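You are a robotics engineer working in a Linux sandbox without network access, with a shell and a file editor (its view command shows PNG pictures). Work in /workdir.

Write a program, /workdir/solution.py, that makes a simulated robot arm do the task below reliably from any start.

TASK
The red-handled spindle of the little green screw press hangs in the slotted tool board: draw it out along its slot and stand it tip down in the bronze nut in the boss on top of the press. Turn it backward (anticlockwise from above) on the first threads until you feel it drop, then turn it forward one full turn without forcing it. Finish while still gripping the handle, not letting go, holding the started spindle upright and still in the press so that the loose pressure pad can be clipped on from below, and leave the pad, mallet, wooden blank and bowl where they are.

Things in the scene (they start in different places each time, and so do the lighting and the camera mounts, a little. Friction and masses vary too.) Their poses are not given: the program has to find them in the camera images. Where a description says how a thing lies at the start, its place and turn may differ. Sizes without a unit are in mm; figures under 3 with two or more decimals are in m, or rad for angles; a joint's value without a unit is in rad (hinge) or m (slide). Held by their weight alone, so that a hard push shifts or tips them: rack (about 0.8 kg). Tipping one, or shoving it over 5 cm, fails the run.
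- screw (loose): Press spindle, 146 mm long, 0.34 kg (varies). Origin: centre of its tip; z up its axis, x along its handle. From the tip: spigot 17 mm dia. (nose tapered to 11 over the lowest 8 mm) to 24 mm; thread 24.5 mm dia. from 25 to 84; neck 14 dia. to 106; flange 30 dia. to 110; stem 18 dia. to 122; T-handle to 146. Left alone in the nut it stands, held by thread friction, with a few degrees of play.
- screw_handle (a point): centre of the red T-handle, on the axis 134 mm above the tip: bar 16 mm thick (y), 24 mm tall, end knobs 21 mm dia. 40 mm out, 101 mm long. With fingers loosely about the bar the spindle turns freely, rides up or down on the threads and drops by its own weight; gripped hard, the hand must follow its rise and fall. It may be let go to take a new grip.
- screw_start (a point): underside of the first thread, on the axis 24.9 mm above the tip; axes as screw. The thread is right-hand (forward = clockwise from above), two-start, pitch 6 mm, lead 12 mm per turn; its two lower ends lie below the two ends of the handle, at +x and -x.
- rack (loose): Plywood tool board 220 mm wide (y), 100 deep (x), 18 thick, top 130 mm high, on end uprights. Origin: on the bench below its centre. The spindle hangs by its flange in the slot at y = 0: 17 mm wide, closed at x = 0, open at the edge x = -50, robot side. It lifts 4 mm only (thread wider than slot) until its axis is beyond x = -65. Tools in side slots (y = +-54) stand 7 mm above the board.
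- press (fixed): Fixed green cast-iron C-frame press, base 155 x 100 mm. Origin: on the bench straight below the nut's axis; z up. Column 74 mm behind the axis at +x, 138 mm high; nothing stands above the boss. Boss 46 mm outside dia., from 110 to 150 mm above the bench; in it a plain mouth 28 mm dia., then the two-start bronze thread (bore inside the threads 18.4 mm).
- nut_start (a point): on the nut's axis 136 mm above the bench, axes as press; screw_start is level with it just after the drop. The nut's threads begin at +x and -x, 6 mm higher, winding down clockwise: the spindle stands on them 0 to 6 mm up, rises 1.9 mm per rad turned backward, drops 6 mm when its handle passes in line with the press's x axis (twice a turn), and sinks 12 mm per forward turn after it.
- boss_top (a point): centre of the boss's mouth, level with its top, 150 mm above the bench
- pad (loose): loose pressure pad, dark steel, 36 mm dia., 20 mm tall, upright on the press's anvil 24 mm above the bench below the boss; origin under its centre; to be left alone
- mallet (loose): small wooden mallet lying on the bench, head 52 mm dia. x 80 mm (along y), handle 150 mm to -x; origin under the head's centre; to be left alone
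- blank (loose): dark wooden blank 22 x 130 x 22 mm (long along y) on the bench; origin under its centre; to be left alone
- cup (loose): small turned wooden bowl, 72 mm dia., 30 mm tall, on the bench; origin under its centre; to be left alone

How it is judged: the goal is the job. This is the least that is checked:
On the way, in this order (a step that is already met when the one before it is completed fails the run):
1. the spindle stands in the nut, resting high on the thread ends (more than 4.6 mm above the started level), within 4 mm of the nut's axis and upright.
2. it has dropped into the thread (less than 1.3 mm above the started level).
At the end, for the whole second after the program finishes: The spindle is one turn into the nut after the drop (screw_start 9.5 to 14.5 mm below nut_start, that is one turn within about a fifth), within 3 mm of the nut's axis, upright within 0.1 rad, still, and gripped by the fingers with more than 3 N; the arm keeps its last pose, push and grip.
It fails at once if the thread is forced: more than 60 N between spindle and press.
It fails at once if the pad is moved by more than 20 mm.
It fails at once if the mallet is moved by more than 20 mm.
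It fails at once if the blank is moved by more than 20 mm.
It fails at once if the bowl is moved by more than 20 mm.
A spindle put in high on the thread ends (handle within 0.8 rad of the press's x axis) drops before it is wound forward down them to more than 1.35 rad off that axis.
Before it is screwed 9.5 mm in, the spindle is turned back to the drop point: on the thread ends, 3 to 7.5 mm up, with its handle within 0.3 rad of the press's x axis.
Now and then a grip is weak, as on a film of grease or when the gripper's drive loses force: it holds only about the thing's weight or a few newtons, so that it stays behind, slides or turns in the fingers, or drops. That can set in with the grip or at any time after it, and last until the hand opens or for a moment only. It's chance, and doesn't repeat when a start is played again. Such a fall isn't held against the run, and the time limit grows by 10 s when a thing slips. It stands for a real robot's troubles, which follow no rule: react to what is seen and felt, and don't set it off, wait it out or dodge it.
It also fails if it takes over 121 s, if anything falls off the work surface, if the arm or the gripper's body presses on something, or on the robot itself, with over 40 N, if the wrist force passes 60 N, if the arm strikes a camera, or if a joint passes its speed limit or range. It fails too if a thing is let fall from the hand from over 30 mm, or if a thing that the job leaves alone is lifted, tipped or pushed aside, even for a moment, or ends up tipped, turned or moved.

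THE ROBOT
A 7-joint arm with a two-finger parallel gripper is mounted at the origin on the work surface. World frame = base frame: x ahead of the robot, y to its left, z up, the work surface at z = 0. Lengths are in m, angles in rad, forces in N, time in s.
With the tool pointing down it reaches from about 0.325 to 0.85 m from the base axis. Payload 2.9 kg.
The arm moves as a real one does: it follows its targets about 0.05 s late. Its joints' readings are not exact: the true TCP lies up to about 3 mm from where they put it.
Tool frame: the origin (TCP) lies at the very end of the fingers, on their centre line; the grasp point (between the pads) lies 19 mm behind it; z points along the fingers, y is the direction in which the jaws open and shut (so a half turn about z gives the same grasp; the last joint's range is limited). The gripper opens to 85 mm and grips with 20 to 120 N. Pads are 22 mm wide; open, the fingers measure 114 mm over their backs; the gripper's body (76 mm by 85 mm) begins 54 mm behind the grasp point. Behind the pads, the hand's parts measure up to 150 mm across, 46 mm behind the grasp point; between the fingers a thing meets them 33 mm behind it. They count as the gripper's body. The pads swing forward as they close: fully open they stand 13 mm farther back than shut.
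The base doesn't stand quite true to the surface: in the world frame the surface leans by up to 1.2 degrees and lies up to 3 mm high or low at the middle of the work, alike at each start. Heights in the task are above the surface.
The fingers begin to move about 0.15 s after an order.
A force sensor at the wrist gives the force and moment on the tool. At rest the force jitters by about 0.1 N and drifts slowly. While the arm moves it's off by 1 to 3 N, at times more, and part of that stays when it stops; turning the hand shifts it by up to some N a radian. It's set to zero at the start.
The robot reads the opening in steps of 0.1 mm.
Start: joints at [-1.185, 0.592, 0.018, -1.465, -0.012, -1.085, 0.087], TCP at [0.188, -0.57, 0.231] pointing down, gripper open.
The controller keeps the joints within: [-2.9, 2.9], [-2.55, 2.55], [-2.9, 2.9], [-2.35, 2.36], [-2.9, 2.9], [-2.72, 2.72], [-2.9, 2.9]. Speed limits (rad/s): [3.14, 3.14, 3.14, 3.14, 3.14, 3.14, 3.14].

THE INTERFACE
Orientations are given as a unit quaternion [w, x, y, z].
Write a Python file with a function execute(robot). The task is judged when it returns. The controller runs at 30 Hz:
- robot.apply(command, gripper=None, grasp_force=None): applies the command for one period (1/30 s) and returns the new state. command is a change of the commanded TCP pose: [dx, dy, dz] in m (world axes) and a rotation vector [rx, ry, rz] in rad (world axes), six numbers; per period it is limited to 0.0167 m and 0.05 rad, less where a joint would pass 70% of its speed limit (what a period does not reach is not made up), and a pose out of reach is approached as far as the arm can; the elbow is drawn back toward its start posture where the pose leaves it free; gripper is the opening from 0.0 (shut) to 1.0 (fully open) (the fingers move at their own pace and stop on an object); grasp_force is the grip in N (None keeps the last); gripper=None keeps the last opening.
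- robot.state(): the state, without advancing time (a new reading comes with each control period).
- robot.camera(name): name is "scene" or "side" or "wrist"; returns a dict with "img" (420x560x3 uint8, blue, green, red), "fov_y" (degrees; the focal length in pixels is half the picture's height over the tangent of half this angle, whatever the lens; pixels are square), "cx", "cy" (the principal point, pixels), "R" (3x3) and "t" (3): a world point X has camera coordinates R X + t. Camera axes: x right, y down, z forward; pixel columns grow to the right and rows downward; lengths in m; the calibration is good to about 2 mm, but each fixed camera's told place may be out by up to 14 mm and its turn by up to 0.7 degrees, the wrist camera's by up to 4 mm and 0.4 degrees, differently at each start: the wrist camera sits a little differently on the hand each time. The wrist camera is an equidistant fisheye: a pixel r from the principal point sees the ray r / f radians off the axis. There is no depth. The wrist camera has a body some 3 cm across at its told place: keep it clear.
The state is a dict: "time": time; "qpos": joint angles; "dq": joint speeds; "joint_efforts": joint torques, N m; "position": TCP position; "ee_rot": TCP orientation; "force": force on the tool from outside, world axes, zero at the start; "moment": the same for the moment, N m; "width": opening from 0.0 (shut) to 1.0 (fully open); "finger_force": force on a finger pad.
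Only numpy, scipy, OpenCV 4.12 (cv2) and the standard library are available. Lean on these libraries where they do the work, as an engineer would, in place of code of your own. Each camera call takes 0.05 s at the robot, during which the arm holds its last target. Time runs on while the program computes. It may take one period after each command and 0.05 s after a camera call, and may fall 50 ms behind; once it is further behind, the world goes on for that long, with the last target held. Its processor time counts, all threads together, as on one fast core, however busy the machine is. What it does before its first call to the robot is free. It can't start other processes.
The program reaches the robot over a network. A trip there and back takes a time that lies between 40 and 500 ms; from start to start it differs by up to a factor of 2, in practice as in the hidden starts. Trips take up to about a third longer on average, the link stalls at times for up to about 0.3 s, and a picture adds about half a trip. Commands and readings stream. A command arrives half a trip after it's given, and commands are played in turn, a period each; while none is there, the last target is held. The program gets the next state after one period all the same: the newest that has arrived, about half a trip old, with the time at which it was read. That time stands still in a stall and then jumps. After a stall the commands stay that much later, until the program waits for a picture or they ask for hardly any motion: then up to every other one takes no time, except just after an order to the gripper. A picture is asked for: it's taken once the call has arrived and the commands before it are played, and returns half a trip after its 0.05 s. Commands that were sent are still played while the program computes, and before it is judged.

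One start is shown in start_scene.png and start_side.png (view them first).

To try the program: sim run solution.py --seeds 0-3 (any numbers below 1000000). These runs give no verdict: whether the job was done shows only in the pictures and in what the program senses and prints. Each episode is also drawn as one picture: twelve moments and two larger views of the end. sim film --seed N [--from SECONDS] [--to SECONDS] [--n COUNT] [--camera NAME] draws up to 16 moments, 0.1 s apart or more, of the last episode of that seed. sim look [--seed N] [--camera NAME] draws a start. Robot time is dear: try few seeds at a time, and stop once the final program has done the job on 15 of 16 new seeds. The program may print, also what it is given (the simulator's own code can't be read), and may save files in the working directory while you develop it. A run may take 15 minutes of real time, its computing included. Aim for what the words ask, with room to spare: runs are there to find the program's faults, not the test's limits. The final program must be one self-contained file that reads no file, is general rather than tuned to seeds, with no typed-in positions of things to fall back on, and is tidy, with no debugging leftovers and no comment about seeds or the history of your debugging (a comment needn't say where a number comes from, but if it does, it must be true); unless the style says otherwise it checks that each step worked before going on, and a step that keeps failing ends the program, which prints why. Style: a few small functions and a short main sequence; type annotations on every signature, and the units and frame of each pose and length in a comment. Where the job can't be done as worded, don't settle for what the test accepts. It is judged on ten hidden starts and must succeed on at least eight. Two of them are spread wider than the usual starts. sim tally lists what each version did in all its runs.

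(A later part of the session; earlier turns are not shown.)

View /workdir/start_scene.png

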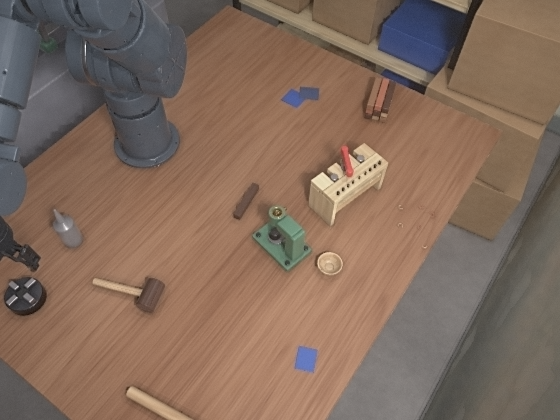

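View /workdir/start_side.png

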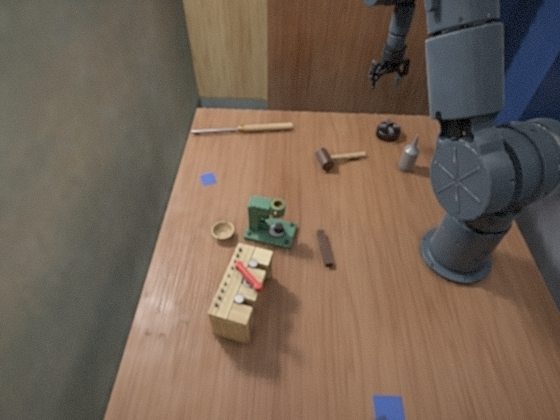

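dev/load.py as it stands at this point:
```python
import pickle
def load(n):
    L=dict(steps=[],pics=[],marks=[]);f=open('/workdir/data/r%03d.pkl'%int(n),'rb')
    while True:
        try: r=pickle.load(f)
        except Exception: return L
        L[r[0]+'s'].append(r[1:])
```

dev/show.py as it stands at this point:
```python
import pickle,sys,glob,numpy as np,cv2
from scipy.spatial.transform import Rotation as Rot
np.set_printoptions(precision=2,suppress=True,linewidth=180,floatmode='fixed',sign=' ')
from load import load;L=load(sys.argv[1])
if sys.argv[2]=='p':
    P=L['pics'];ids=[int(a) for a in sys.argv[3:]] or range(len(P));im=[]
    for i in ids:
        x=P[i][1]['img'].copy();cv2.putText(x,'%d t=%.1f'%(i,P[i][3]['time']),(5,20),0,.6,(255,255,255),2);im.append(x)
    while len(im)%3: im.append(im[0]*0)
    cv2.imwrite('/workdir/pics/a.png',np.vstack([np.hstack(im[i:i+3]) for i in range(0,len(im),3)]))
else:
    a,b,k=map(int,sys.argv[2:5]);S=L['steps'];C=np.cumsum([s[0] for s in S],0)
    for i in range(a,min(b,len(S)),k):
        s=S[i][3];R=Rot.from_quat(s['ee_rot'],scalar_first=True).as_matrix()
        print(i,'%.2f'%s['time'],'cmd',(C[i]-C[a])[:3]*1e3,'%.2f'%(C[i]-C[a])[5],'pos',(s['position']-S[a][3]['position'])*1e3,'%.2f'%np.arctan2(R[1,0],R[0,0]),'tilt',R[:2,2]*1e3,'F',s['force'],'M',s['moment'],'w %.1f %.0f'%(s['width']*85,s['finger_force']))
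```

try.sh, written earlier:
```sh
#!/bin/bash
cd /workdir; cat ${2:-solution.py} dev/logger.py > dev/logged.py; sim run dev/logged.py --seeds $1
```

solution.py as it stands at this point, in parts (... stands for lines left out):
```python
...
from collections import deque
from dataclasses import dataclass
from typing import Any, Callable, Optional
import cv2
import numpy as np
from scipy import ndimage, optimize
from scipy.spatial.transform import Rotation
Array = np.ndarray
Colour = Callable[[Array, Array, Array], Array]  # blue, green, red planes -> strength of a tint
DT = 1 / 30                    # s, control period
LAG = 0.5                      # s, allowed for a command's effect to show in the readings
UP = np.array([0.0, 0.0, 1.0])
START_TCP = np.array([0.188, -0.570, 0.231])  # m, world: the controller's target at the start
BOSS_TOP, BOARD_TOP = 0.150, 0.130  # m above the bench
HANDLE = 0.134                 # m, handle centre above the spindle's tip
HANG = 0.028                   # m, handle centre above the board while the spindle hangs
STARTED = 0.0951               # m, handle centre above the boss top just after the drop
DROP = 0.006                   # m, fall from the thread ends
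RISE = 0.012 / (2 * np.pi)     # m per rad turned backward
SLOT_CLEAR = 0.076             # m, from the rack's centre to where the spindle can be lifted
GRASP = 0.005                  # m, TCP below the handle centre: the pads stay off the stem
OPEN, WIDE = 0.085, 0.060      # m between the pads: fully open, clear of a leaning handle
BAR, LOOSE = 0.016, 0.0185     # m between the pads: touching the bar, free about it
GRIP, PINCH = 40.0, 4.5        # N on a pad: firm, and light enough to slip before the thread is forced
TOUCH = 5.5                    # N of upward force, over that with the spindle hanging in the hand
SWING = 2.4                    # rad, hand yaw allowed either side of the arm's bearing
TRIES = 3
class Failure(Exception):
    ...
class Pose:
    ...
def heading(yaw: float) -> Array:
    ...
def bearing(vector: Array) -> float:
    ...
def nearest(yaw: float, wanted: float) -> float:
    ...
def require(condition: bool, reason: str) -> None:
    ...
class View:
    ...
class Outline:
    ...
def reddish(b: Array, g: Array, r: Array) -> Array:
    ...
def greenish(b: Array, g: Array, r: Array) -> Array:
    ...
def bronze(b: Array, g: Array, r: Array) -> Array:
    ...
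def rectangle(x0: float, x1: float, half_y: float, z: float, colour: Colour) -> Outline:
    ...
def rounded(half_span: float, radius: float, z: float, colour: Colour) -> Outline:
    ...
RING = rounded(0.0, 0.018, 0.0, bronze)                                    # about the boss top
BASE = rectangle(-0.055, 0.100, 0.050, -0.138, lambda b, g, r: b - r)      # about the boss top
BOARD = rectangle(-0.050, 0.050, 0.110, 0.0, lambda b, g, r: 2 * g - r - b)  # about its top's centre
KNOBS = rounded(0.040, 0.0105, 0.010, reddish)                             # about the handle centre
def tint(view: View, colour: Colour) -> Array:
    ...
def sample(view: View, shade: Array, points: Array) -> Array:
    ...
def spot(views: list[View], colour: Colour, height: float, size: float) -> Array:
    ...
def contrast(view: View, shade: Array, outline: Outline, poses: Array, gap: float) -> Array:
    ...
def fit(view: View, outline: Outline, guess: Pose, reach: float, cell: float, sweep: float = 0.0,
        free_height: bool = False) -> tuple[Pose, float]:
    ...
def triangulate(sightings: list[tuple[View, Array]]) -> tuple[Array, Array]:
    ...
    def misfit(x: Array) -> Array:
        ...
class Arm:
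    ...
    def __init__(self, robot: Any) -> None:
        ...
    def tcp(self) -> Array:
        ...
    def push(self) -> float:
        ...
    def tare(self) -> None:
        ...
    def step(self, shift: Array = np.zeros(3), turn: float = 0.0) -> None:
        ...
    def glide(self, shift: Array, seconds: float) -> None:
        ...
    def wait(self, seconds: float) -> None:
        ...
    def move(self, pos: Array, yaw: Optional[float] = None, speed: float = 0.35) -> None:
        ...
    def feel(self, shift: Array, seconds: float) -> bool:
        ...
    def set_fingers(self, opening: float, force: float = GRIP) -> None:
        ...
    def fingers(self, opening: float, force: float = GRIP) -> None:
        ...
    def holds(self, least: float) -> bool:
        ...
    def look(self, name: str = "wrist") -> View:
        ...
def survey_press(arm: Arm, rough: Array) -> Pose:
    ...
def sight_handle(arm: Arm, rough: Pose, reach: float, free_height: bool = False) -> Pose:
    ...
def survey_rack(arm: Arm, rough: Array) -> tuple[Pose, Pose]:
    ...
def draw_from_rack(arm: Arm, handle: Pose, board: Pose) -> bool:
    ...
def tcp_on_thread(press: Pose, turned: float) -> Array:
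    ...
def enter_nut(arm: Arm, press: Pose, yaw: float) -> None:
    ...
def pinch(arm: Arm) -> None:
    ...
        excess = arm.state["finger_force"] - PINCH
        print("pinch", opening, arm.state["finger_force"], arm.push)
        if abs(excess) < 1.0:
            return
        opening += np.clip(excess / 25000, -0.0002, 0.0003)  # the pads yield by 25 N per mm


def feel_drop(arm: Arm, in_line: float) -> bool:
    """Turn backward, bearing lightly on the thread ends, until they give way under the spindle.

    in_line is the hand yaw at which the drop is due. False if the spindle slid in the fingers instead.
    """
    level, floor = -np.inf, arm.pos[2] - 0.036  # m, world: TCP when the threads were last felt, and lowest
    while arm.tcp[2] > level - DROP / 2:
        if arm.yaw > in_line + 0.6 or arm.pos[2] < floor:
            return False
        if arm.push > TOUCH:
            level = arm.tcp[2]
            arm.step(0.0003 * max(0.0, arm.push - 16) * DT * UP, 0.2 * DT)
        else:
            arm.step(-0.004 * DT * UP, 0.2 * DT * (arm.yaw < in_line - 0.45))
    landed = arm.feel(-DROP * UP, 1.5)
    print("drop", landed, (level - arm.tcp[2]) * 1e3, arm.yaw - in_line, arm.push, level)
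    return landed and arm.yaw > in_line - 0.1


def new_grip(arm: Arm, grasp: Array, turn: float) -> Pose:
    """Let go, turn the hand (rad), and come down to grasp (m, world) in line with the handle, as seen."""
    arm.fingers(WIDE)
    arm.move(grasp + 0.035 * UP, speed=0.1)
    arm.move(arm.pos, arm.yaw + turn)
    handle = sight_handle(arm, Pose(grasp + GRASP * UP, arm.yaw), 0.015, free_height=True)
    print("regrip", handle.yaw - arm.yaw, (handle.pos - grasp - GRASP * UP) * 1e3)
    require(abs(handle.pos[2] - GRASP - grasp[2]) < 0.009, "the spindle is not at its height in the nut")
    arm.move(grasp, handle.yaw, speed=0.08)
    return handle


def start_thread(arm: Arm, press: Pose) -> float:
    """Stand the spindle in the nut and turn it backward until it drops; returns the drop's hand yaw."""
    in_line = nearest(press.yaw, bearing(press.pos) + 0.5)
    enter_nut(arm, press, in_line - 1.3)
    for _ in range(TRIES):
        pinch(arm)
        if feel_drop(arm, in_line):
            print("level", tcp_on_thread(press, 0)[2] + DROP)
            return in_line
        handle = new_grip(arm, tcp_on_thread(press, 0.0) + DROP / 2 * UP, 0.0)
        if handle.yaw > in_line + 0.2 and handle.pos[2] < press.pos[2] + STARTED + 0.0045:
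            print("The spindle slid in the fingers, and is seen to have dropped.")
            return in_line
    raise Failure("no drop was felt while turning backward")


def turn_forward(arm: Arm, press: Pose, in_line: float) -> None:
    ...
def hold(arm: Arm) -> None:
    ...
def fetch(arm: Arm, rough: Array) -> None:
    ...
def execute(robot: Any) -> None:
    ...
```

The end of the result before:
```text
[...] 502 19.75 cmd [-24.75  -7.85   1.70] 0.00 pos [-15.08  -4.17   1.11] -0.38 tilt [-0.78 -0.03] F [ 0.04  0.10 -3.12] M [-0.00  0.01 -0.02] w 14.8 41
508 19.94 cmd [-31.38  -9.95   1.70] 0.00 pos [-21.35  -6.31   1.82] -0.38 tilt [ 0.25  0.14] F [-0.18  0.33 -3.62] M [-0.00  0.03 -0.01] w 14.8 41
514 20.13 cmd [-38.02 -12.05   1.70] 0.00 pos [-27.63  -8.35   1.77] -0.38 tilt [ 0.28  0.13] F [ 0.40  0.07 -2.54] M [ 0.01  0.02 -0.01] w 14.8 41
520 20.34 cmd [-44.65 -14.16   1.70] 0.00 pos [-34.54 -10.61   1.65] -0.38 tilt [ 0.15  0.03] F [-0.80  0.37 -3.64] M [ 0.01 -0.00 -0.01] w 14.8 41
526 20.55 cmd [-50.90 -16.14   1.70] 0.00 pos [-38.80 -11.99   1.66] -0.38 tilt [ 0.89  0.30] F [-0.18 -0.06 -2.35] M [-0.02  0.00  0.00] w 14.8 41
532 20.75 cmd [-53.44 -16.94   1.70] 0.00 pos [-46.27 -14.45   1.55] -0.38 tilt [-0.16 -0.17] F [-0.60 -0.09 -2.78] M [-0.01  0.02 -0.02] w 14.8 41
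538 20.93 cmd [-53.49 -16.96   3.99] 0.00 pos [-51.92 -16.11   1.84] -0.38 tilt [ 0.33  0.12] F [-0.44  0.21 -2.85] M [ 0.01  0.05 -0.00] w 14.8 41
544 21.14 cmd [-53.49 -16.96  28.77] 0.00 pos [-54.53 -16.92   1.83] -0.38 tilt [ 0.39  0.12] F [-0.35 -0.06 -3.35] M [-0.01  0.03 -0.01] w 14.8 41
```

```bash
cd /workdir; cat > dev/m.py <<'E'
import sys,numpy as np
from load import load
for n in sys.argv[1:]:
    S=load(n)['steps'];dq=np.array([s[3]['dq'] for s in S]);q=np.array([s[3]['qpos'] for s in S])
    i,j=np.unravel_index(np.abs(dq).argmax(),dq.shape);print(n,'max dq',dq[i,j].round(2),'joint',j+1,'step',i,'t',S[i][3]['time'],'per joint',np.abs(dq).max(0).round(2),'q',q.min(0).round(2),q.max(0).round(2))
E
python3 dev/m.py 4 5 6
python3 - <<'E'
s=open('solution.py').read()
a=s.index("def feel_drop");b=s.index("def new_grip")
s=s[:a]+'''def feel_drop(arm: Arm, in_line: float) -> bool:
    """Turn backward, bearing lightly on the thread ends, until they give way under the spindle.

    in_line is the hand yaw at which the drop is due. False if no drop and no landing were felt.
    """
    level, floor = None, arm.pos[2] - 0.032  # m, world: TCP where the threads were last felt, and lowest
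    rate = 0.2 * DT                          # rad per period
    while level is None or arm.push > 2.0 or arm.yaw < in_line:
        if arm.yaw > in_line + 0.5 or arm.pos[2] < floor:
            return False
        if arm.push > (TOUCH if level is None else 2.0):
            level = arm.tcp[2]
            arm.step((RISE * rate + 0.0002 * max(0.0, arm.push - 12) * DT) * UP, rate)
        else:
            arm.step(-0.0035 * DT * UP, rate * (arm.yaw < in_line - 0.25))
    gave_way = arm.yaw - in_line
    arm.move(arm.pos - 0.002 * UP, arm.yaw + 0.12)
    landed = arm.feel(-0.012 * UP, 3.4)
    print("drop", landed, (level - arm.tcp[2]) * 1e3, gave_way, arm.push, level)
    return landed and level - arm.tcp[2] > 0.0028


'''+s[b:]
s=s.replace("enter_nut(arm, press, in_line - 1.3)","enter_nut(arm, press, in_line - 1.45)").replace("bearing(press.pos) + 0.5)","bearing(press.pos) + 0.55)")
s=s.replace("handle.yaw > in_line + 0.2 and","handle.yaw > in_line + 0.15 and")
open('solution.py','w').write(s)
E
dev/try.sh 7-10
```

```text
4 max dq 1.47 joint 7 step 244 t 10.5 per joint [0.78 0.66 0.49 0.88 0.29 0.75 1.47] q [-1.19  0.39 -0.31 -1.76 -0.21 -1.31 -1.88] [ 0.37  0.73  0.41 -1.21  0.23 -0.8   2.14]
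5 max dq 1.98 joint 7 step 614 t 24.025 per joint [0.78 0.66 0.45 1.   0.18 0.78 1.98] q [-1.19  0.21 -0.46 -1.92 -0.1  -1.19 -1.6 ] [ 0.61  0.7   0.24 -1.4   0.28 -0.75  2.37]
6 max dq 1.41 joint 7 step 237 t 10.0417 per joint [0.76 0.64 0.39 0.93 0.23 0.82 1.41] q [-1.19  0.32 -0.43 -1.85 -0.12 -1.21 -1.97] [ 0.56  0.78  0.26 -1.29  0.28 -0.84  2.02]
seed 7: ran (69.07 s, 0.15 s of it while the program computed)
  peaks (forces smoothed over 0.04 s; joint_speed as a share of its limit): {'wrist_N': 21.08, 'joint_speed': 0.46}
  printed:
    log 7
    4.6 [112] ring [0.4171 0.2937 0.15  ] 0.146 -0.371
    6.2 [142] ring [0.4167 0.2951 0.15  ] 0.223 -0.378
    8.3 [189] ring [0.4152 0.2939 0.15  ] 0.208 -0.389
    10.4 [236] ring [0.4148 0.2914 0.15  ] 0.205 -0.381
    10.4 [236] BA [ 0.4165  0.2924  0.1491  0.0018 -0.0008 -0.0008] 1.9365640501828498
    13.5 [313] handle Pose(pos=array([ 0.5936, -0.2323,  0.158 ]), yaw=-0.3318374671367662) 0.165
    15.1 [335] board Pose(pos=array([ 0.6114, -0.2319,  0.1314]), yaw=0.010511918943592585) 0.026 Pose(pos=array([ 0.5945, -0.2322,  0.1594]), yaw=-0.33142605013898674) across -0.0001 along -0.017
    21.2 [501] gripped True [-3.6665 -0.0385 -1.    ] 5.687967956076333 42.963359355926514
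    23.8 [579] drawn -3.432083453164779
    28.7 [726] hover [-1.369   2.2818 -0.3098] -3.666772399407674
    33.0 [855] pinch 0.01578 4.824761152267456 0.23565412051072876
    43.6 [1174] drop True 3.2827586876921777 0.15666666666666096 8.277932407887906 0.24178870089094415
    43.6 [1174] level 0.24524948081789438
    50.7 [1387] handle Pose(pos=array([0.4251, 0.2935, 0.2425]), yaw=1.3765078253285958) 0.22
    50.7 [1387] regrip 0.022864518681502632 [8.6168 1.1068 0.9745]
    60.0 [1645] handle Pose(pos=array([0.4213, 0.3008, 0.2387]), yaw=2.371381296855621) 0.184
    60.0 [1645] regrip 0.05328081793723216 [4.774  8.4566 1.3044]
    67.4 [1849] final 2.079463847909408 23.399770259857178 [0.0884 0.1832 0.3762]
seed 8: ran (63.62 s, 0.16 s of it while the program computed)
  peaks (forces smoothed over 0.04 s; joint_speed as a share of its limit): {'wrist_N': 13.04, 'joint_speed': 0.47}
  printed:
    log 9
    3.3 [82] ring [ 0.4318 -0.0435  0.15  ] 0.157 0.413
    4.9 [114] ring [ 0.4323 -0.0433  0.15  ] 0.239 0.406
    6.8 [161] ring [ 0.4293 -0.0433  0.15  ] 0.198 0.424
    8.6 [208] ring [ 0.4278 -0.0459  0.15  ] 0.156 0.429
    8.6 [208] BA [ 0.4305 -0.0454  0.1501  0.002  -0.0015 -0.0005] 0.6883605757032074
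    10.7 [262] handle Pose(pos=array([0.5611, 0.2301, 0.158 ]), yaw=-0.12883832878129717) 0.165
    12.1 [293] board Pose(pos=array([0.5768, 0.2343, 0.1293]), yaw=0.307674674592073) 0.033 Pose(pos=array([0.5612, 0.2304, 0.1573]), yaw=-0.13401575457715553) across 0.001 along -0.016
    18.0 [458] gripped True [-3.3674 -1.07   -0.95  ] 5.869907985188047 41.76082134246826
    20.6 [537] drawn -3.396458689787994
    24.6 [657] hover [-0.3608  0.1366 -1.8575] -3.401020924467737
    28.9 [786] pinch 0.01578 4.76565420627594 -0.041866743048250665
    38.8 [1084] drop True 4.252623918932525 0.17000000000000248 5.529088947120723 0.24455962293510874
    38.8 [1084] level 0.24618928163133347
    46.4 [1310] handle Pose(pos=array([ 0.4383, -0.0425,  0.2416]), yaw=1.6971617933287353) 0.205
    46.4 [1310] regrip 0.047157689181421825 [7.877  2.9476 0.0691]
    55.7 [1576] handle Pose(pos=array([ 0.4345, -0.0386,  0.2381]), yaw=2.276930933199593) 0.215
    55.7 [1576] regrip -0.017899789322040505 [4.0742 6.8672 1.298 ]
    62.1 [1760] final 0.5931568498922268 24.720067083835602 [-0.0144  0.2203  0.2956]
seed 9: ran (66.91 s, 0.12 s of it while the program computed)
  peaks (forces smoothed over 0.04 s; joint_speed as a share of its limit): {'wrist_N': 13.73, 'joint_speed': 0.44}
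  printed:
    log 8
    4.4 [116] ring [0.4841 0.3254 0.15  ] 0.099 0.398
    5.8 [146] ring [0.483  0.3261 0.15  ] 0.192 0.394
    7.7 [193] ring [0.4842 0.3263 0.15  ] 0.166 0.388
    9.7 [240] ring [0.4842 0.3268 0.15  ] 0.198 0.39
    9.7 [240] BA [ 0.4836  0.3262  0.1484 -0.0006 -0.0001 -0.0009] 0.7877783839199197
    12.7 [319] handle Pose(pos=array([ 0.6394, -0.2716,  0.158 ]), yaw=-0.8552250525869263) 0.116
    14.1 [350] board Pose(pos=array([ 0.6573, -0.2741,  0.133 ]), yaw=-0.1544362763663927) 0.027 Pose(pos=array([ 0.6402, -0.2708,  0.161 ]), yaw=-0.8577191691995346) across 0.0006 along -0.0175
    20.0 [515] gripped True [-3.4913  0.5435 -0.95  ] 5.748477189872876 42.3845100402832
    22.6 [593] drawn -3.27339181151373
    27.6 [745] hover [-0.6479 -0.3622  0.3162] -2.8650073808505425
    31.9 [874] pinch 0.01578 4.56350103020668 -0.04056576011098745
    41.8 [1169] drop True 4.5682627079004225 0.17000000000000315 6.302591130789729 0.24371738490771455
    41.8 [1169] level 0.24451891038790108
    49.3 [1394] handle Pose(pos=array([0.4909, 0.3303, 0.2423]), yaw=1.6785699203424964) 0.185
    49.3 [1394] regrip 0.05502379122997403 [7.2857 4.058  2.4699]
    58.4 [1652] handle Pose(pos=array([0.486 , 0.3356, 0.2368]), yaw=2.584217170364601) 0.168
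    58.4 [1652] regrip -0.035945403567688494 [2.3942 9.4423 1.0384]
    65.3 [1844] final 2.0382401175318305 24.79915291070938 [0.124  0.1918 0.3943]
seed 10: ran (65.47 s, 0.17 s of it while the program computed)
  peaks (forces smoothed over 0.04 s; joint_speed as a share of its limit): {'wrist_N': 12.93, 'joint_speed': 0.43}
  printed:
    log 10
    3.3 [75] ring [ 0.5388 -0.2334  0.15  ] 0.097 -0.469
    5.0 [106] ring [ 0.5384 -0.2314  0.15  ] 0.226 -0.484
    7.1 [153] ring [ 0.5338 -0.2298  0.15  ] 0.15 -0.485
    9.1 [200] ring [ 0.5301 -0.233   0.15  ] 0.183 -0.487
    9.1 [200] BA [ 0.5341 -0.2345  0.1477  0.0038 -0.0029 -0.0021] 2.2092314145238303
    11.6 [258] handle Pose(pos=array([0.4879, 0.0841, 0.158 ]), yaw=-0.09943984202460947) 0.144
    13.0 [283] board Pose(pos=array([0.4983, 0.0812, 0.1278]), yaw=-0.20842199907017042) 0.035 Pose(pos=array([0.4874, 0.084 , 0.1558]), yaw=-0.10995297159017005) across 0.0005 along -0.0113
    18.9 [440] gripped True [-2.4133  0.5104 -0.55  ] 5.870193029046752 41.96257531642914
    21.7 [524] drawn -3.629811281060977
    26.1 [658] hover [0.1727 0.0722 0.9015] -3.7118399349635167
    30.4 [787] pinch 0.01578 5.060884729027748 0.049095631494807446
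    40.2 [1080] drop True 4.764659601019739 0.15666666666665874 5.670052697136902 0.24454928811579213
    40.2 [1080] level 0.24377865009451616
    47.8 [1306] handle Pose(pos=array([ 0.5412, -0.2389,  0.2429]), yaw=0.7531656460765338) 0.191
    47.8 [1306] regrip 0.01954998919931583 [ 7.0386 -4.3287  3.7485]
    57.0 [1564] handle Pose(pos=array([ 0.5419, -0.2297,  0.2394]), yaw=1.6883992957462457) 0.212
    57.0 [1564] regrip -0.006359003920080708 [7.7449 4.8541 4.4708]
    63.8 [1755] final 1.998366635439992 21.77247315645218 [0.0519 0.1191 0.4088]
seed 7 drawn, picture: /workdir/pics/film_13_7.png
seed 8 drawn, picture: /workdir/pics/film_13_8.png
seed 9 drawn, picture: /workdir/pics/film_13_9.png
seed 10 drawn, picture: /workdir/pics/film_13_10.png
4 run
```

View /workdir/pics/film_13_10.png

```bash
cd /workdir; python3 dev/show.py 7 960 1190 6; python3 dev/show.py 10 900 1100 6; python3 dev/m.py 7 8 9 10; sim tally
```

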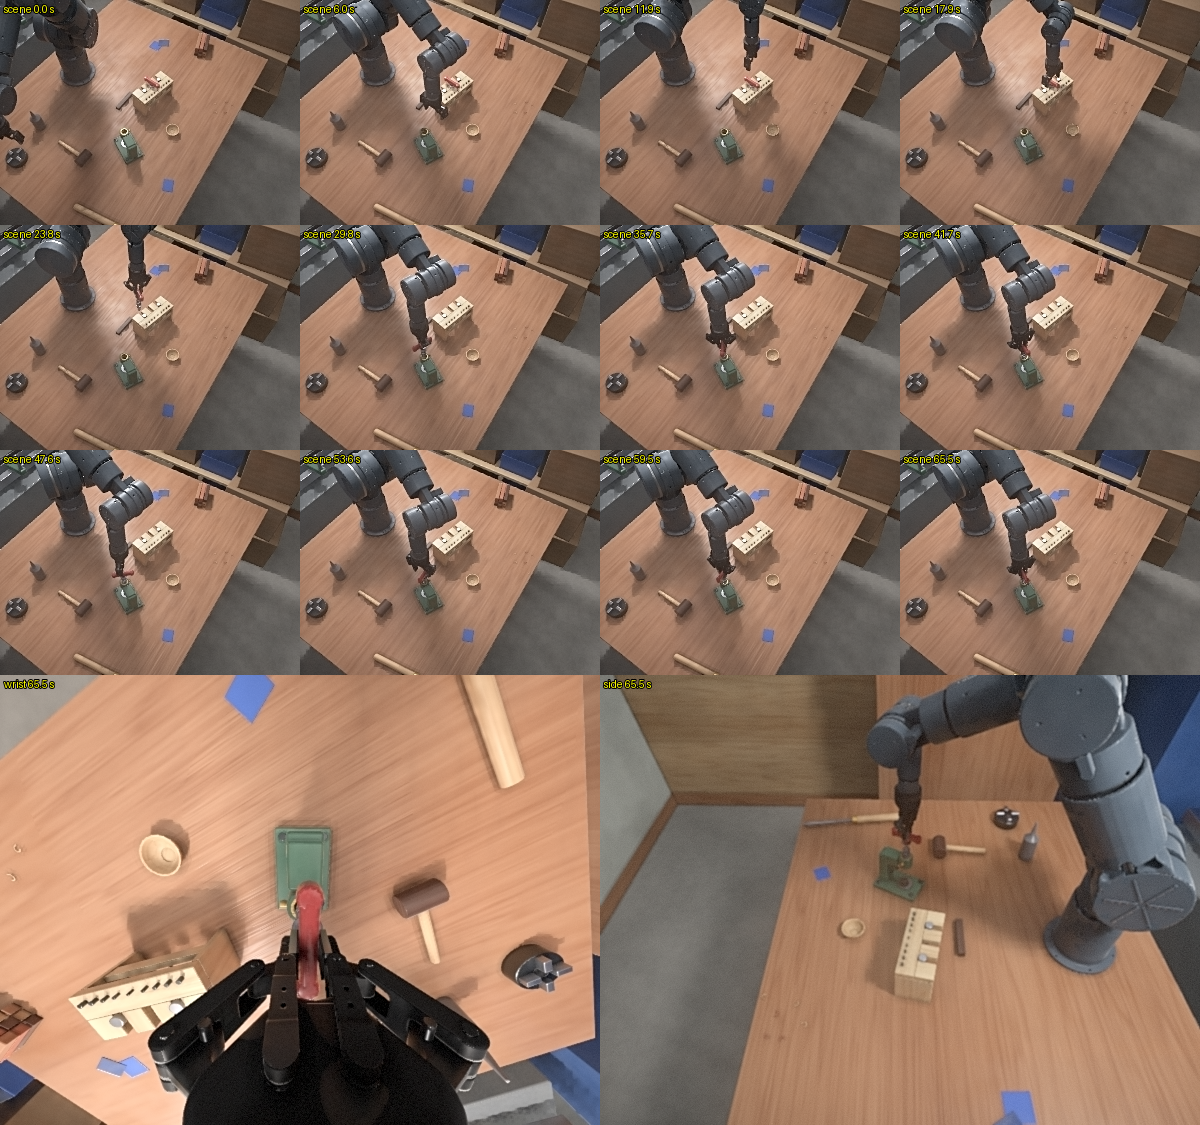

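```text
960 36.50 cmd [ 0.00  0.00  0.00] 0.00 pos [ 0.00  0.00  0.00] -1.20 tilt [-0.03 -0.02] F [-0.32 -0.11 -3.22] M [ 0.00  0.00 -0.00] w 15.8 5
966 36.67 cmd [ 0.00  0.00 -0.70] 0.04 pos [ 0.01  0.00 -0.59] -1.16 tilt [ 0.01  0.01] F [ 0.03  0.01 -3.96] M [-0.00  0.00 -0.00] w 15.8 5
972 36.90 cmd [ 0.00  0.00 -1.40] 0.08 pos [ 0.01  0.01 -1.33] -1.12 tilt [ 0.07  0.07] F [-0.66  0.12 -3.36] M [-0.00  0.02  0.01] w 15.8 5
978 37.10 cmd [ 0.00  0.00 -2.10] 0.12 pos [ 0.03  0.02 -1.95] -1.08 tilt [ 0.19  0.17] F [ 0.35 -0.45 -3.06] M [-0.00 -0.00 -0.02] w 15.8 5
984 37.31 cmd [ 0.00  0.00 -2.80] 0.16 pos [ 0.04  0.04 -2.57] -1.04 tilt [ 0.36  0.31] F [-0.48  0.15 -3.44] M [-0.01  0.00  0.00] w 15.8 5
990 37.51 cmd [ 0.00  0.00 -3.50] 0.20 pos [ 0.07  0.06 -3.15] -1.00 tilt [ 0.55  0.46] F [ 0.19  0.30 -3.88] M [-0.00  0.02 -0.01] w 15.8 5
996 37.69 cmd [ 0.00  0.00 -4.20] 0.24 pos [ 0.08  0.08 -3.66] -0.96 tilt [ 0.71  0.63] F [ 0.06 -0.03 -3.33] M [-0.01  0.02  0.00] w 15.8 5
1002 37.88 cmd [ 0.00  0.00 -4.90] 0.28 pos [ 0.09  0.10 -4.18] -0.92 tilt [ 0.93  0.81] F [ 0.01 -0.75 -2.79] M [-0.01  0.03 -0.02] w 15.8 5
1008 38.10 cmd [ 0.00  0.00 -5.60] 0.32 pos [ 0.12  0.13 -4.74] -0.88 tilt [ 1.19  1.05] F [-0.79  0.00 -3.08] M [-0.02  0.08  0.00] w 15.8 5
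1014 38.30 cmd [ 0.00  0.00 -6.30] 0.36 pos [ 0.15  0.14 -5.24] -0.84 tilt [ 1.48  1.27] F [-0.39  0.40 -2.54] M [-0.02  0.10 -0.00] w 15.8 5
1020 38.48 cmd [ 0.00  0.00 -7.00] 0.40 pos [ 0.18  0.16 -5.69] -0.80 tilt [ 1.75  1.49] F [-0.40 -0.08 -3.54] M [-0.04  0.14 -0.01] w 15.8 5
1026 38.68 cmd [ 0.00  0.00 -7.70] 0.44 pos [ 0.20  0.19 -6.16] -0.76 tilt [ 2.04  1.75] F [-0.05 -0.68 -2.58] M [-0.07  0.18 -0.01] w 15.8 5
1032 38.89 cmd [ 0.00  0.00 -8.40] 0.48 pos [ 0.17  0.18 -7.50] -0.72 tilt [ 1.32  1.13] F [-0.88  0.31 -3.51] M [-0.02  0.17  0.01] w 15.8 5
1038 39.10 cmd [ 0.00  0.00 -9.10] 0.50 pos [ 0.21  0.06 -8.88] -0.68 tilt [ 0.42  0.09] F [-0.38  0.51  0.10] M [-0.07  0.21 -0.00] w 15.8 5
1044 39.30 cmd [ 0.00  0.00 -9.28] 0.53 pos [ 0.46  0.06 -9.08] -0.64 tilt [ 1.18  0.36] F [-1.76 -0.25  6.54] M [-0.20  0.39 -0.05] w 15.8 7
1050 39.50 cmd [ 0.00  0.00 -9.15] 0.57 pos [ 1.11  0.42 -9.39] -0.62 tilt [ 2.19  0.78] F [-1.70 -0.17 15.96] M [-0.16  0.44 -0.04] w 15.8 10
1056 39.71 cmd [ 0.00  0.00 -8.71] 0.61 pos [ 1.35  0.53 -9.54] -0.59 tilt [ 2.43  0.83] F [-2.20 -1.05 19.82] M [-0.17  0.45 -0.09] w 15.8 11
1062 39.90 cmd [ 0.00  0.00 -8.18] 0.65 pos [ 1.36  0.49 -9.50] -0.55 tilt [ 2.45  0.80] F [-2.19 -0.72 19.71] M [-0.21  0.49 -0.10] w 15.8 11
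1068 40.10 cmd [ 0.00  0.00 -7.63] 0.69 pos [ 1.40  0.53 -9.47] -0.51 tilt [ 2.55  0.87] F [-1.77 -0.63 20.36] M [-0.19  0.48 -0.12] w 15.8 12
1074 40.29 cmd [ 0.00  0.00 -7.05] 0.73 pos [ 1.40  0.52 -9.43] -0.47 tilt [ 2.57  0.86] F [-2.45 -0.61 21.16] M [-0.22  0.52 -0.12] w 15.8 12
1080 40.50 cmd [ 0.00  0.00 -6.48] 0.77 pos [ 1.35  0.45 -9.45] -0.43 tilt [ 2.45  0.72] F [-2.27 -1.61 20.71] M [-0.29  0.55 -0.09] w 15.8 12
1086 40.70 cmd [ 0.00  0.00 -5.92] 0.81 pos [ 1.25  0.42 -9.50] -0.39 tilt [ 2.22  0.63] F [-2.88 -1.08 20.90] M [-0.30  0.68 -0.07] w 15.8 12
1092 40.89 cmd [ 0.00  0.00 -5.39] 0.85 pos [ 1.43  0.47 -9.64] -0.35 tilt [ 2.31  0.14] F [-2.74 -0.79 18.78] M [-0.24  0.67 -0.04] w 15.8 11
1098 41.09 cmd [ 0.00  0.00 -4.93] 0.89 pos [ 1.46  0.68 -9.91] -0.31 tilt [ 1.98  0.46] F [-0.27 -1.61  3.67] M [-0.41  0.24  0.03] w 15.8 10
1104 41.30 cmd [ 0.00  0.00 -5.63] 0.94 pos [  0.73   0.60 -10.86] -0.27 tilt [-0.07 -0.21] F [-0.92 -0.50 -0.14] M [-0.26  0.20  0.08] w 15.8 7
1110 41.47 cmd [ 0.00  0.00 -7.02] 1.02 pos [ -0.76  -0.45 -10.59] -0.24 tilt [-3.87 -2.90] F [ 0.66  0.40 -5.18] M [ 0.15 -0.15  0.03] w 15.8 4
1116 41.70 cmd [ 0.00  0.00 -7.72] 1.02 pos [-0.30 -0.30 -7.78] -0.16 tilt [-1.43 -1.11] F [-0.21 -0.36 -3.91] M [-0.07  0.09  0.00] w 15.8 4
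1122 41.90 cmd [ 0.00  0.00 -8.43] 1.02 pos [ 0.74  0.67 -7.30] -0.10 tilt [-0.17 -0.21] F [-0.55 -0.93 -3.80] M [-0.22  0.16  0.00] w 15.8 4
1128 42.10 cmd [ 0.00  0.00 -9.14] 1.02 pos [ 1.89 -2.29 -6.66] -0.10 tilt [ 2.36 -2.36] F [-0.46  0.96 -3.56] M [ 0.27  0.14  0.00] w 15.8 5
1134 42.28 cmd [ 0.00  0.00 -9.84] 1.02 pos [ 0.55 -1.46 -6.45] -0.10 tilt [ 3.09  0.24] F [-0.66 -0.17 -3.98] M [-0.00  0.05  0.00] w 15.8 4
1140 42.49 cmd [  0.00   0.00 -10.55] 1.02 pos [-0.54 -0.94 -9.66] -0.10 tilt [ 0.34 -0.77] F [ 0.07 -0.12 -3.48] M [ 0.04 -0.14  0.01] w 15.8 4
1146 42.70 cmd [  0.00   0.00 -11.25] 1.02 pos [ -1.46  -1.24 -12.18] -0.10 tilt [-2.45 -2.45] F [ 0.66  0.75 -3.62] M [ 0.15 -0.16  0.00] w 15.8 4
1152 42.91 cmd [  0.00   0.00 -11.96] 1.02 pos [ -1.91  -1.51 -13.27] -0.10 tilt [-3.24 -2.81] F [ 0.05  0.06 -3.95] M [ 0.19 -0.16  0.02] w 15.8 5
1158 43.08 cmd [  0.00   0.00 -12.67] 1.02 pos [ -0.76  -0.69 -13.03] -0.10 tilt [-1.45 -1.39] F [-0.02 -0.08 -3.10] M [ 0.01 -0.03 -0.01] w 15.8 4
1164 43.29 cmd [  0.00   0.00 -13.37] 1.02 pos [ -0.34  -0.29 -13.52] -0.10 tilt [-0.69 -0.65] F [-0.58 -0.20 -3.03] M [-0.05  0.07 -0.00] w 15.8 4
1170 43.36 cmd [  0.00   0.00 -14.08] 1.02 pos [ -0.22  -0.24 -13.61] -0.10 tilt [-0.45 -0.53] F [-0.95 -0.10 -1.74] M [-0.08  0.14  0.00] w 15.8 4
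1176 43.70 cmd [  0.00   0.00 -14.43] 1.02 pos [  0.42   0.09 -13.94] -0.10 tilt [ 0.99  0.26] F [-1.55 -0.22  5.81] M [-0.15  0.31 -0.01] w 15.8 5
1182 43.87 cmd [  0.00   0.00 -14.43] 1.02 pos [  0.43  -0.05 -13.92] -0.10 tilt [ 1.19  0.05] F [-1.75 -0.13  5.08] M [-0.06  0.30 -0.01] w 15.8 5
1188 44.09 cmd [  0.00   0.00 -14.43] 1.02 pos [  0.99   0.37 -14.24] -0.10 tilt [ 2.41  1.07] F [-1.60 -0.63 11.12] M [-0.16  0.32 -0.03] w 15.8 7
900 34.25 cmd [ 0.00  0.00  0.00] 0.00 pos [ 0.00  0.00  0.00] -1.27 tilt [-0.05 -0.04] F [-0.30 -0.30 -3.30] M [ 0.02 -0.00  0.01] w 15.8 5
906 34.45 cmd [ 0.00  0.00 -0.70] 0.04 pos [ 0.01  0.01 -0.70] -1.23 tilt [-0.04 -0.04] F [ 0.21 -0.44 -3.16] M [ 0.03 -0.01  0.02] w 15.8 5
912 34.62 cmd [ 0.00  0.00 -1.40] 0.08 pos [ 0.01  0.02 -1.32] -1.19 tilt [-0.04 -0.02] F [ 0.37  0.19 -3.45] M [-0.00 -0.01  0.01] w 15.8 5
918 34.85 cmd [ 0.00  0.00 -2.10] 0.12 pos [ 0.01  0.03 -2.11] -1.15 tilt [-0.03 -0.01] F [-0.17 -0.83 -3.95] M [ 0.03  0.00  0.02] w 15.8 5
924 35.05 cmd [ 0.00  0.00 -2.80] 0.16 pos [ 0.02  0.03 -2.80] -1.11 tilt [-0.02 -0.01] F [-0.20 -0.19 -3.75] M [ 0.05 -0.02  0.01] w 15.8 5
930 35.24 cmd [ 0.00  0.00 -3.50] 0.20 pos [ 0.02  0.02 -3.44] -1.07 tilt [ 0.04 -0.04] F [-0.37 -0.42 -3.81] M [ 0.04 -0.01  0.00] w 15.8 5
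936 35.45 cmd [ 0.00  0.00 -4.20] 0.24 pos [ 0.04  0.02 -4.10] -1.03 tilt [ 0.14 -0.09] F [-0.14 -0.40 -3.63] M [ 0.06 -0.01  0.02] w 15.8 5
942 35.66 cmd [ 0.00  0.00 -4.90] 0.28 pos [ 0.06 -0.00 -4.72] -0.99 tilt [ 0.32 -0.18] F [-0.24  0.17 -3.74] M [ 0.09 -0.03  0.02] w 15.8 5
948 35.83 cmd [ 0.00  0.00 -5.60] 0.32 pos [ 0.33 -0.07 -4.91] -0.95 tilt [ 1.05 -0.48] F [ 0.06  0.18 -0.35] M [ 0.21 -0.01 -0.01] w 15.8 5
954 36.06 cmd [ 0.00  0.00 -5.78] 0.36 pos [ 0.52 -0.56 -5.03] -0.91 tilt [ 1.97 -1.53] F [-0.12 -0.01  6.99] M [ 0.15  0.11 -0.04] w 15.8 6
960 36.25 cmd [ 0.00  0.00 -5.68] 0.40 pos [ 0.74 -1.01 -5.15] -0.87 tilt [ 2.79 -2.44] F [-1.41 -0.02 10.76] M [ 0.08  0.18 -0.05] w 15.8 7
966 36.46 cmd [ 0.00  0.00 -5.48] 0.44 pos [ 0.91 -1.27 -5.39] -0.83 tilt [ 3.30 -2.95] F [-0.19 -1.00 11.00] M [-0.03  0.11 -0.04] w 15.8 7
972 36.66 cmd [ 0.00  0.00 -5.26] 0.48 pos [ 1.01 -1.26 -5.50] -0.79 tilt [ 3.21 -2.86] F [ 0.15 -0.84 12.02] M [-0.04  0.09 -0.04] w 15.8 7
978 36.85 cmd [ 0.00  0.00 -5.06] 0.52 pos [ 1.06 -1.26 -5.65] -0.75 tilt [ 3.01 -2.71] F [-0.35 -0.03 11.83] M [ 0.01  0.10 -0.04] w 15.8 7
984 37.02 cmd [ 0.00  0.00 -4.84] 0.56 pos [ 1.12 -1.26 -5.80] -0.71 tilt [ 2.88 -2.59] F [ 0.11 -0.92 11.16] M [-0.03  0.05 -0.05] w 15.8 7
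990 37.23 cmd [ 0.00  0.00 -4.64] 0.60 pos [ 1.22 -1.27 -5.83] -0.67 tilt [ 2.86 -2.51] F [-0.56  0.19 12.43] M [ 0.03  0.11 -0.06] w 15.8 7
996 37.46 cmd [ 0.00  0.00 -4.41] 0.64 pos [ 1.31 -1.29 -5.94] -0.63 tilt [ 2.77 -2.42] F [-0.22 -0.14 12.22] M [ 0.01  0.10 -0.07] w 15.8 7
1002 37.64 cmd [ 0.00  0.00 -4.25] 0.68 pos [ 1.31 -1.10 -5.70] -0.59 tilt [ 3.22 -2.14] F [-0.53 -0.74  5.15] M [-0.11  0.09 -0.02] w 15.8 6
1008 37.85 cmd [ 0.00  0.00 -4.18] 0.72 pos [ 1.38 -1.06 -5.63] -0.55 tilt [ 3.48 -1.82] F [-0.78 -1.08  4.90] M [-0.18  0.20 -0.00] w 15.8 6
1014 38.05 cmd [ 0.00  0.00 -4.10] 0.76 pos [ 1.06 -0.75 -5.69] -0.51 tilt [ 3.22 -1.45] F [-0.88 -1.25  5.70] M [-0.35  0.05 -0.02] w 15.8 6
1020 38.24 cmd [ 0.00  0.00 -4.02] 0.80 pos [ 1.02 -0.83 -5.68] -0.47 tilt [ 2.89 -1.93] F [-0.03 -1.01  5.34] M [-0.13  0.08 -0.02] w 15.8 6
1026 38.46 cmd [ 0.00  0.00 -3.95] 0.84 pos [ 1.05 -0.64 -5.72] -0.43 tilt [ 2.96 -1.52] F [-0.74 -1.12  5.03] M [-0.14  0.04  0.01] w 15.8 6
1032 38.65 cmd [ 0.00  0.00 -5.20] 0.92 pos [ 0.88  0.09 -6.40] -0.39 tilt [ 2.09 -0.27] F [ 0.05 -0.56 -1.97] M [-0.01 -0.14  0.08] w 15.8 5
1038 38.84 cmd [ 0.00  0.00 -6.17] 0.97 pos [ 0.86  0.08 -6.52] -0.35 tilt [ 2.03  0.03] F [-0.00 -0.24 -2.75] M [-0.01 -0.17  0.02] w 15.8 5
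1044 39.06 cmd [ 0.00  0.00 -6.88] 0.97 pos [ 0.89  0.07 -6.55] -0.30 tilt [ 1.91  0.05] F [-0.12 -0.24 -4.07] M [ 0.07 -0.12 -0.00] w 15.8 5
1050 39.25 cmd [ 0.00  0.00 -7.58] 0.97 pos [-0.38  0.39 -7.29] -0.21 tilt [-1.08  0.30] F [-0.57  0.11 -4.21] M [ 0.00 -0.07  0.01] w 15.8 5
1056 39.44 cmd [ 0.00  0.00 -8.29] 0.97 pos [-1.91 -1.75 -6.95] -0.21 tilt [-1.85 -1.87] F [ 0.84  1.01 -3.21] M [ 0.54 -0.37 -0.01] w 15.8 9
1062 39.66 cmd [ 0.00  0.00 -8.99] 0.97 pos [-3.55 -0.79 -6.55] -0.21 tilt [-2.57 -1.85] F [ 0.44  0.06 -4.02] M [ 0.20 -0.29  0.02] w 15.8 8
1068 39.84 cmd [ 0.00  0.00 -9.70] 0.97 pos [-2.49 -0.05 -8.53] -0.21 tilt [-3.38 -0.51] F [-0.89  0.17 -4.33] M [ 0.06  0.01  0.02] w 15.8 5
1074 40.04 cmd [  0.00   0.00 -10.41] 0.97 pos [ -0.85   0.05 -10.31] -0.21 tilt [-1.81 -0.10] F [-0.49 -0.03 -1.24] M [ 0.17  0.10  0.01] w 15.8 5
1080 40.25 cmd [  0.00   0.00 -10.99] 0.97 pos [  0.05  -0.13 -10.52] -0.21 tilt [ 0.28 -0.65] F [-0.48  0.26  2.77] M [ 0.21  0.13  0.01] w 15.8 5
1086 40.46 cmd [  0.00   0.00 -10.99] 0.97 pos [  0.57  -0.42 -10.76] -0.21 tilt [ 1.59 -1.27] F [-0.61  0.48  8.51] M [ 0.31  0.13 -0.00] w 15.8 6
1092 40.66 cmd [  0.00   0.00 -10.99] 0.97 pos [  0.93  -0.67 -10.92] -0.21 tilt [ 2.58 -1.89] F [-0.58  0.65 11.96] M [ 0.34  0.16 -0.00] w 15.8 7
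1098 40.84 cmd [  0.00   0.00 -10.99] 0.97 pos [  0.28  -0.21 -12.11] -0.21 tilt [ 0.85 -0.72] F [-0.14 -0.01 -0.01] M [ 0.02  0.01  0.01] w 18.4 0
7 max dq 1.46 joint 7 step 664 t 26.6333 per joint [0.75 0.68 0.52 1.06 0.25 0.76 1.46] q [-1.19  0.01 -0.46 -2.14 -0.15 -1.25 -1.64] [ 1.    0.85  0.4  -1.14  0.31 -0.88  2.5 ]
8 max dq -1.39 joint 7 step 179 t 7.2917 per joint [0.75 0.72 0.5  1.12 0.34 0.73 1.39] q [-1.19  0.08 -0.33 -2.06 -0.21 -1.32 -1.84] [ 0.86  0.97  0.39 -0.87  0.23 -0.97  2.12]
9 max dq -1.47 joint 7 step 145 t 6.275 per joint [0.77 0.68 0.4  0.88 0.24 0.63 1.47] q [-1.19  0.22 -0.53 -2.03 -0.05 -1.21 -2.3 ] [ 0.58  0.79  0.15 -1.28  0.31 -0.82  1.55]
10 max dq -1.35 joint 7 step 142 t 6.725 per joint [0.79 0.71 0.43 0.85 0.2  0.7  1.35] q [-1.19  0.26 -0.37 -1.97 -0.18 -1.28 -1.95] [ 0.48  0.69  0.37 -1.27  0.23 -0.69  2.  ]
version 1, dev/probe1.py: 1 runs, on seeds 1; peak wrist force 2 N, highest fall 0 mm, largest shift of a thing to be left alone 0 mm
version 2, dev/logged.py: 1 runs, on seeds 2; peak wrist force 60 N, highest fall 0 mm, largest shift of a thing to be left alone 5 mm
version 3, dev/logged.py: 1 runs, on seeds 2; peak wrist force 50 N, highest fall 0 mm, largest shift of a thing to be left alone 2 mm
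version 4, dev/logged.py: 1 runs, on seeds 3; peak wrist force 18 N, highest fall 0 mm, largest shift of a thing to be left alone 8 mm
version 5, dev/logged.py: 2 runs, on seeds 4-5; peak wrist force 48 N, highest fall 0 mm, largest shift of a thing to be left alone 0 mm
version 6, dev/logged.py: 3 runs, on seeds 4-6; peak wrist force 25 N, highest fall 0 mm, largest shift of a thing to be left alone 0 mm
version 7, dev/logged.py: 4 runs, on seeds 7-10; peak wrist force 21 N, highest fall 0 mm, largest shift of a thing to be left alone 0 mm
The program as it stands hasn't run.
```

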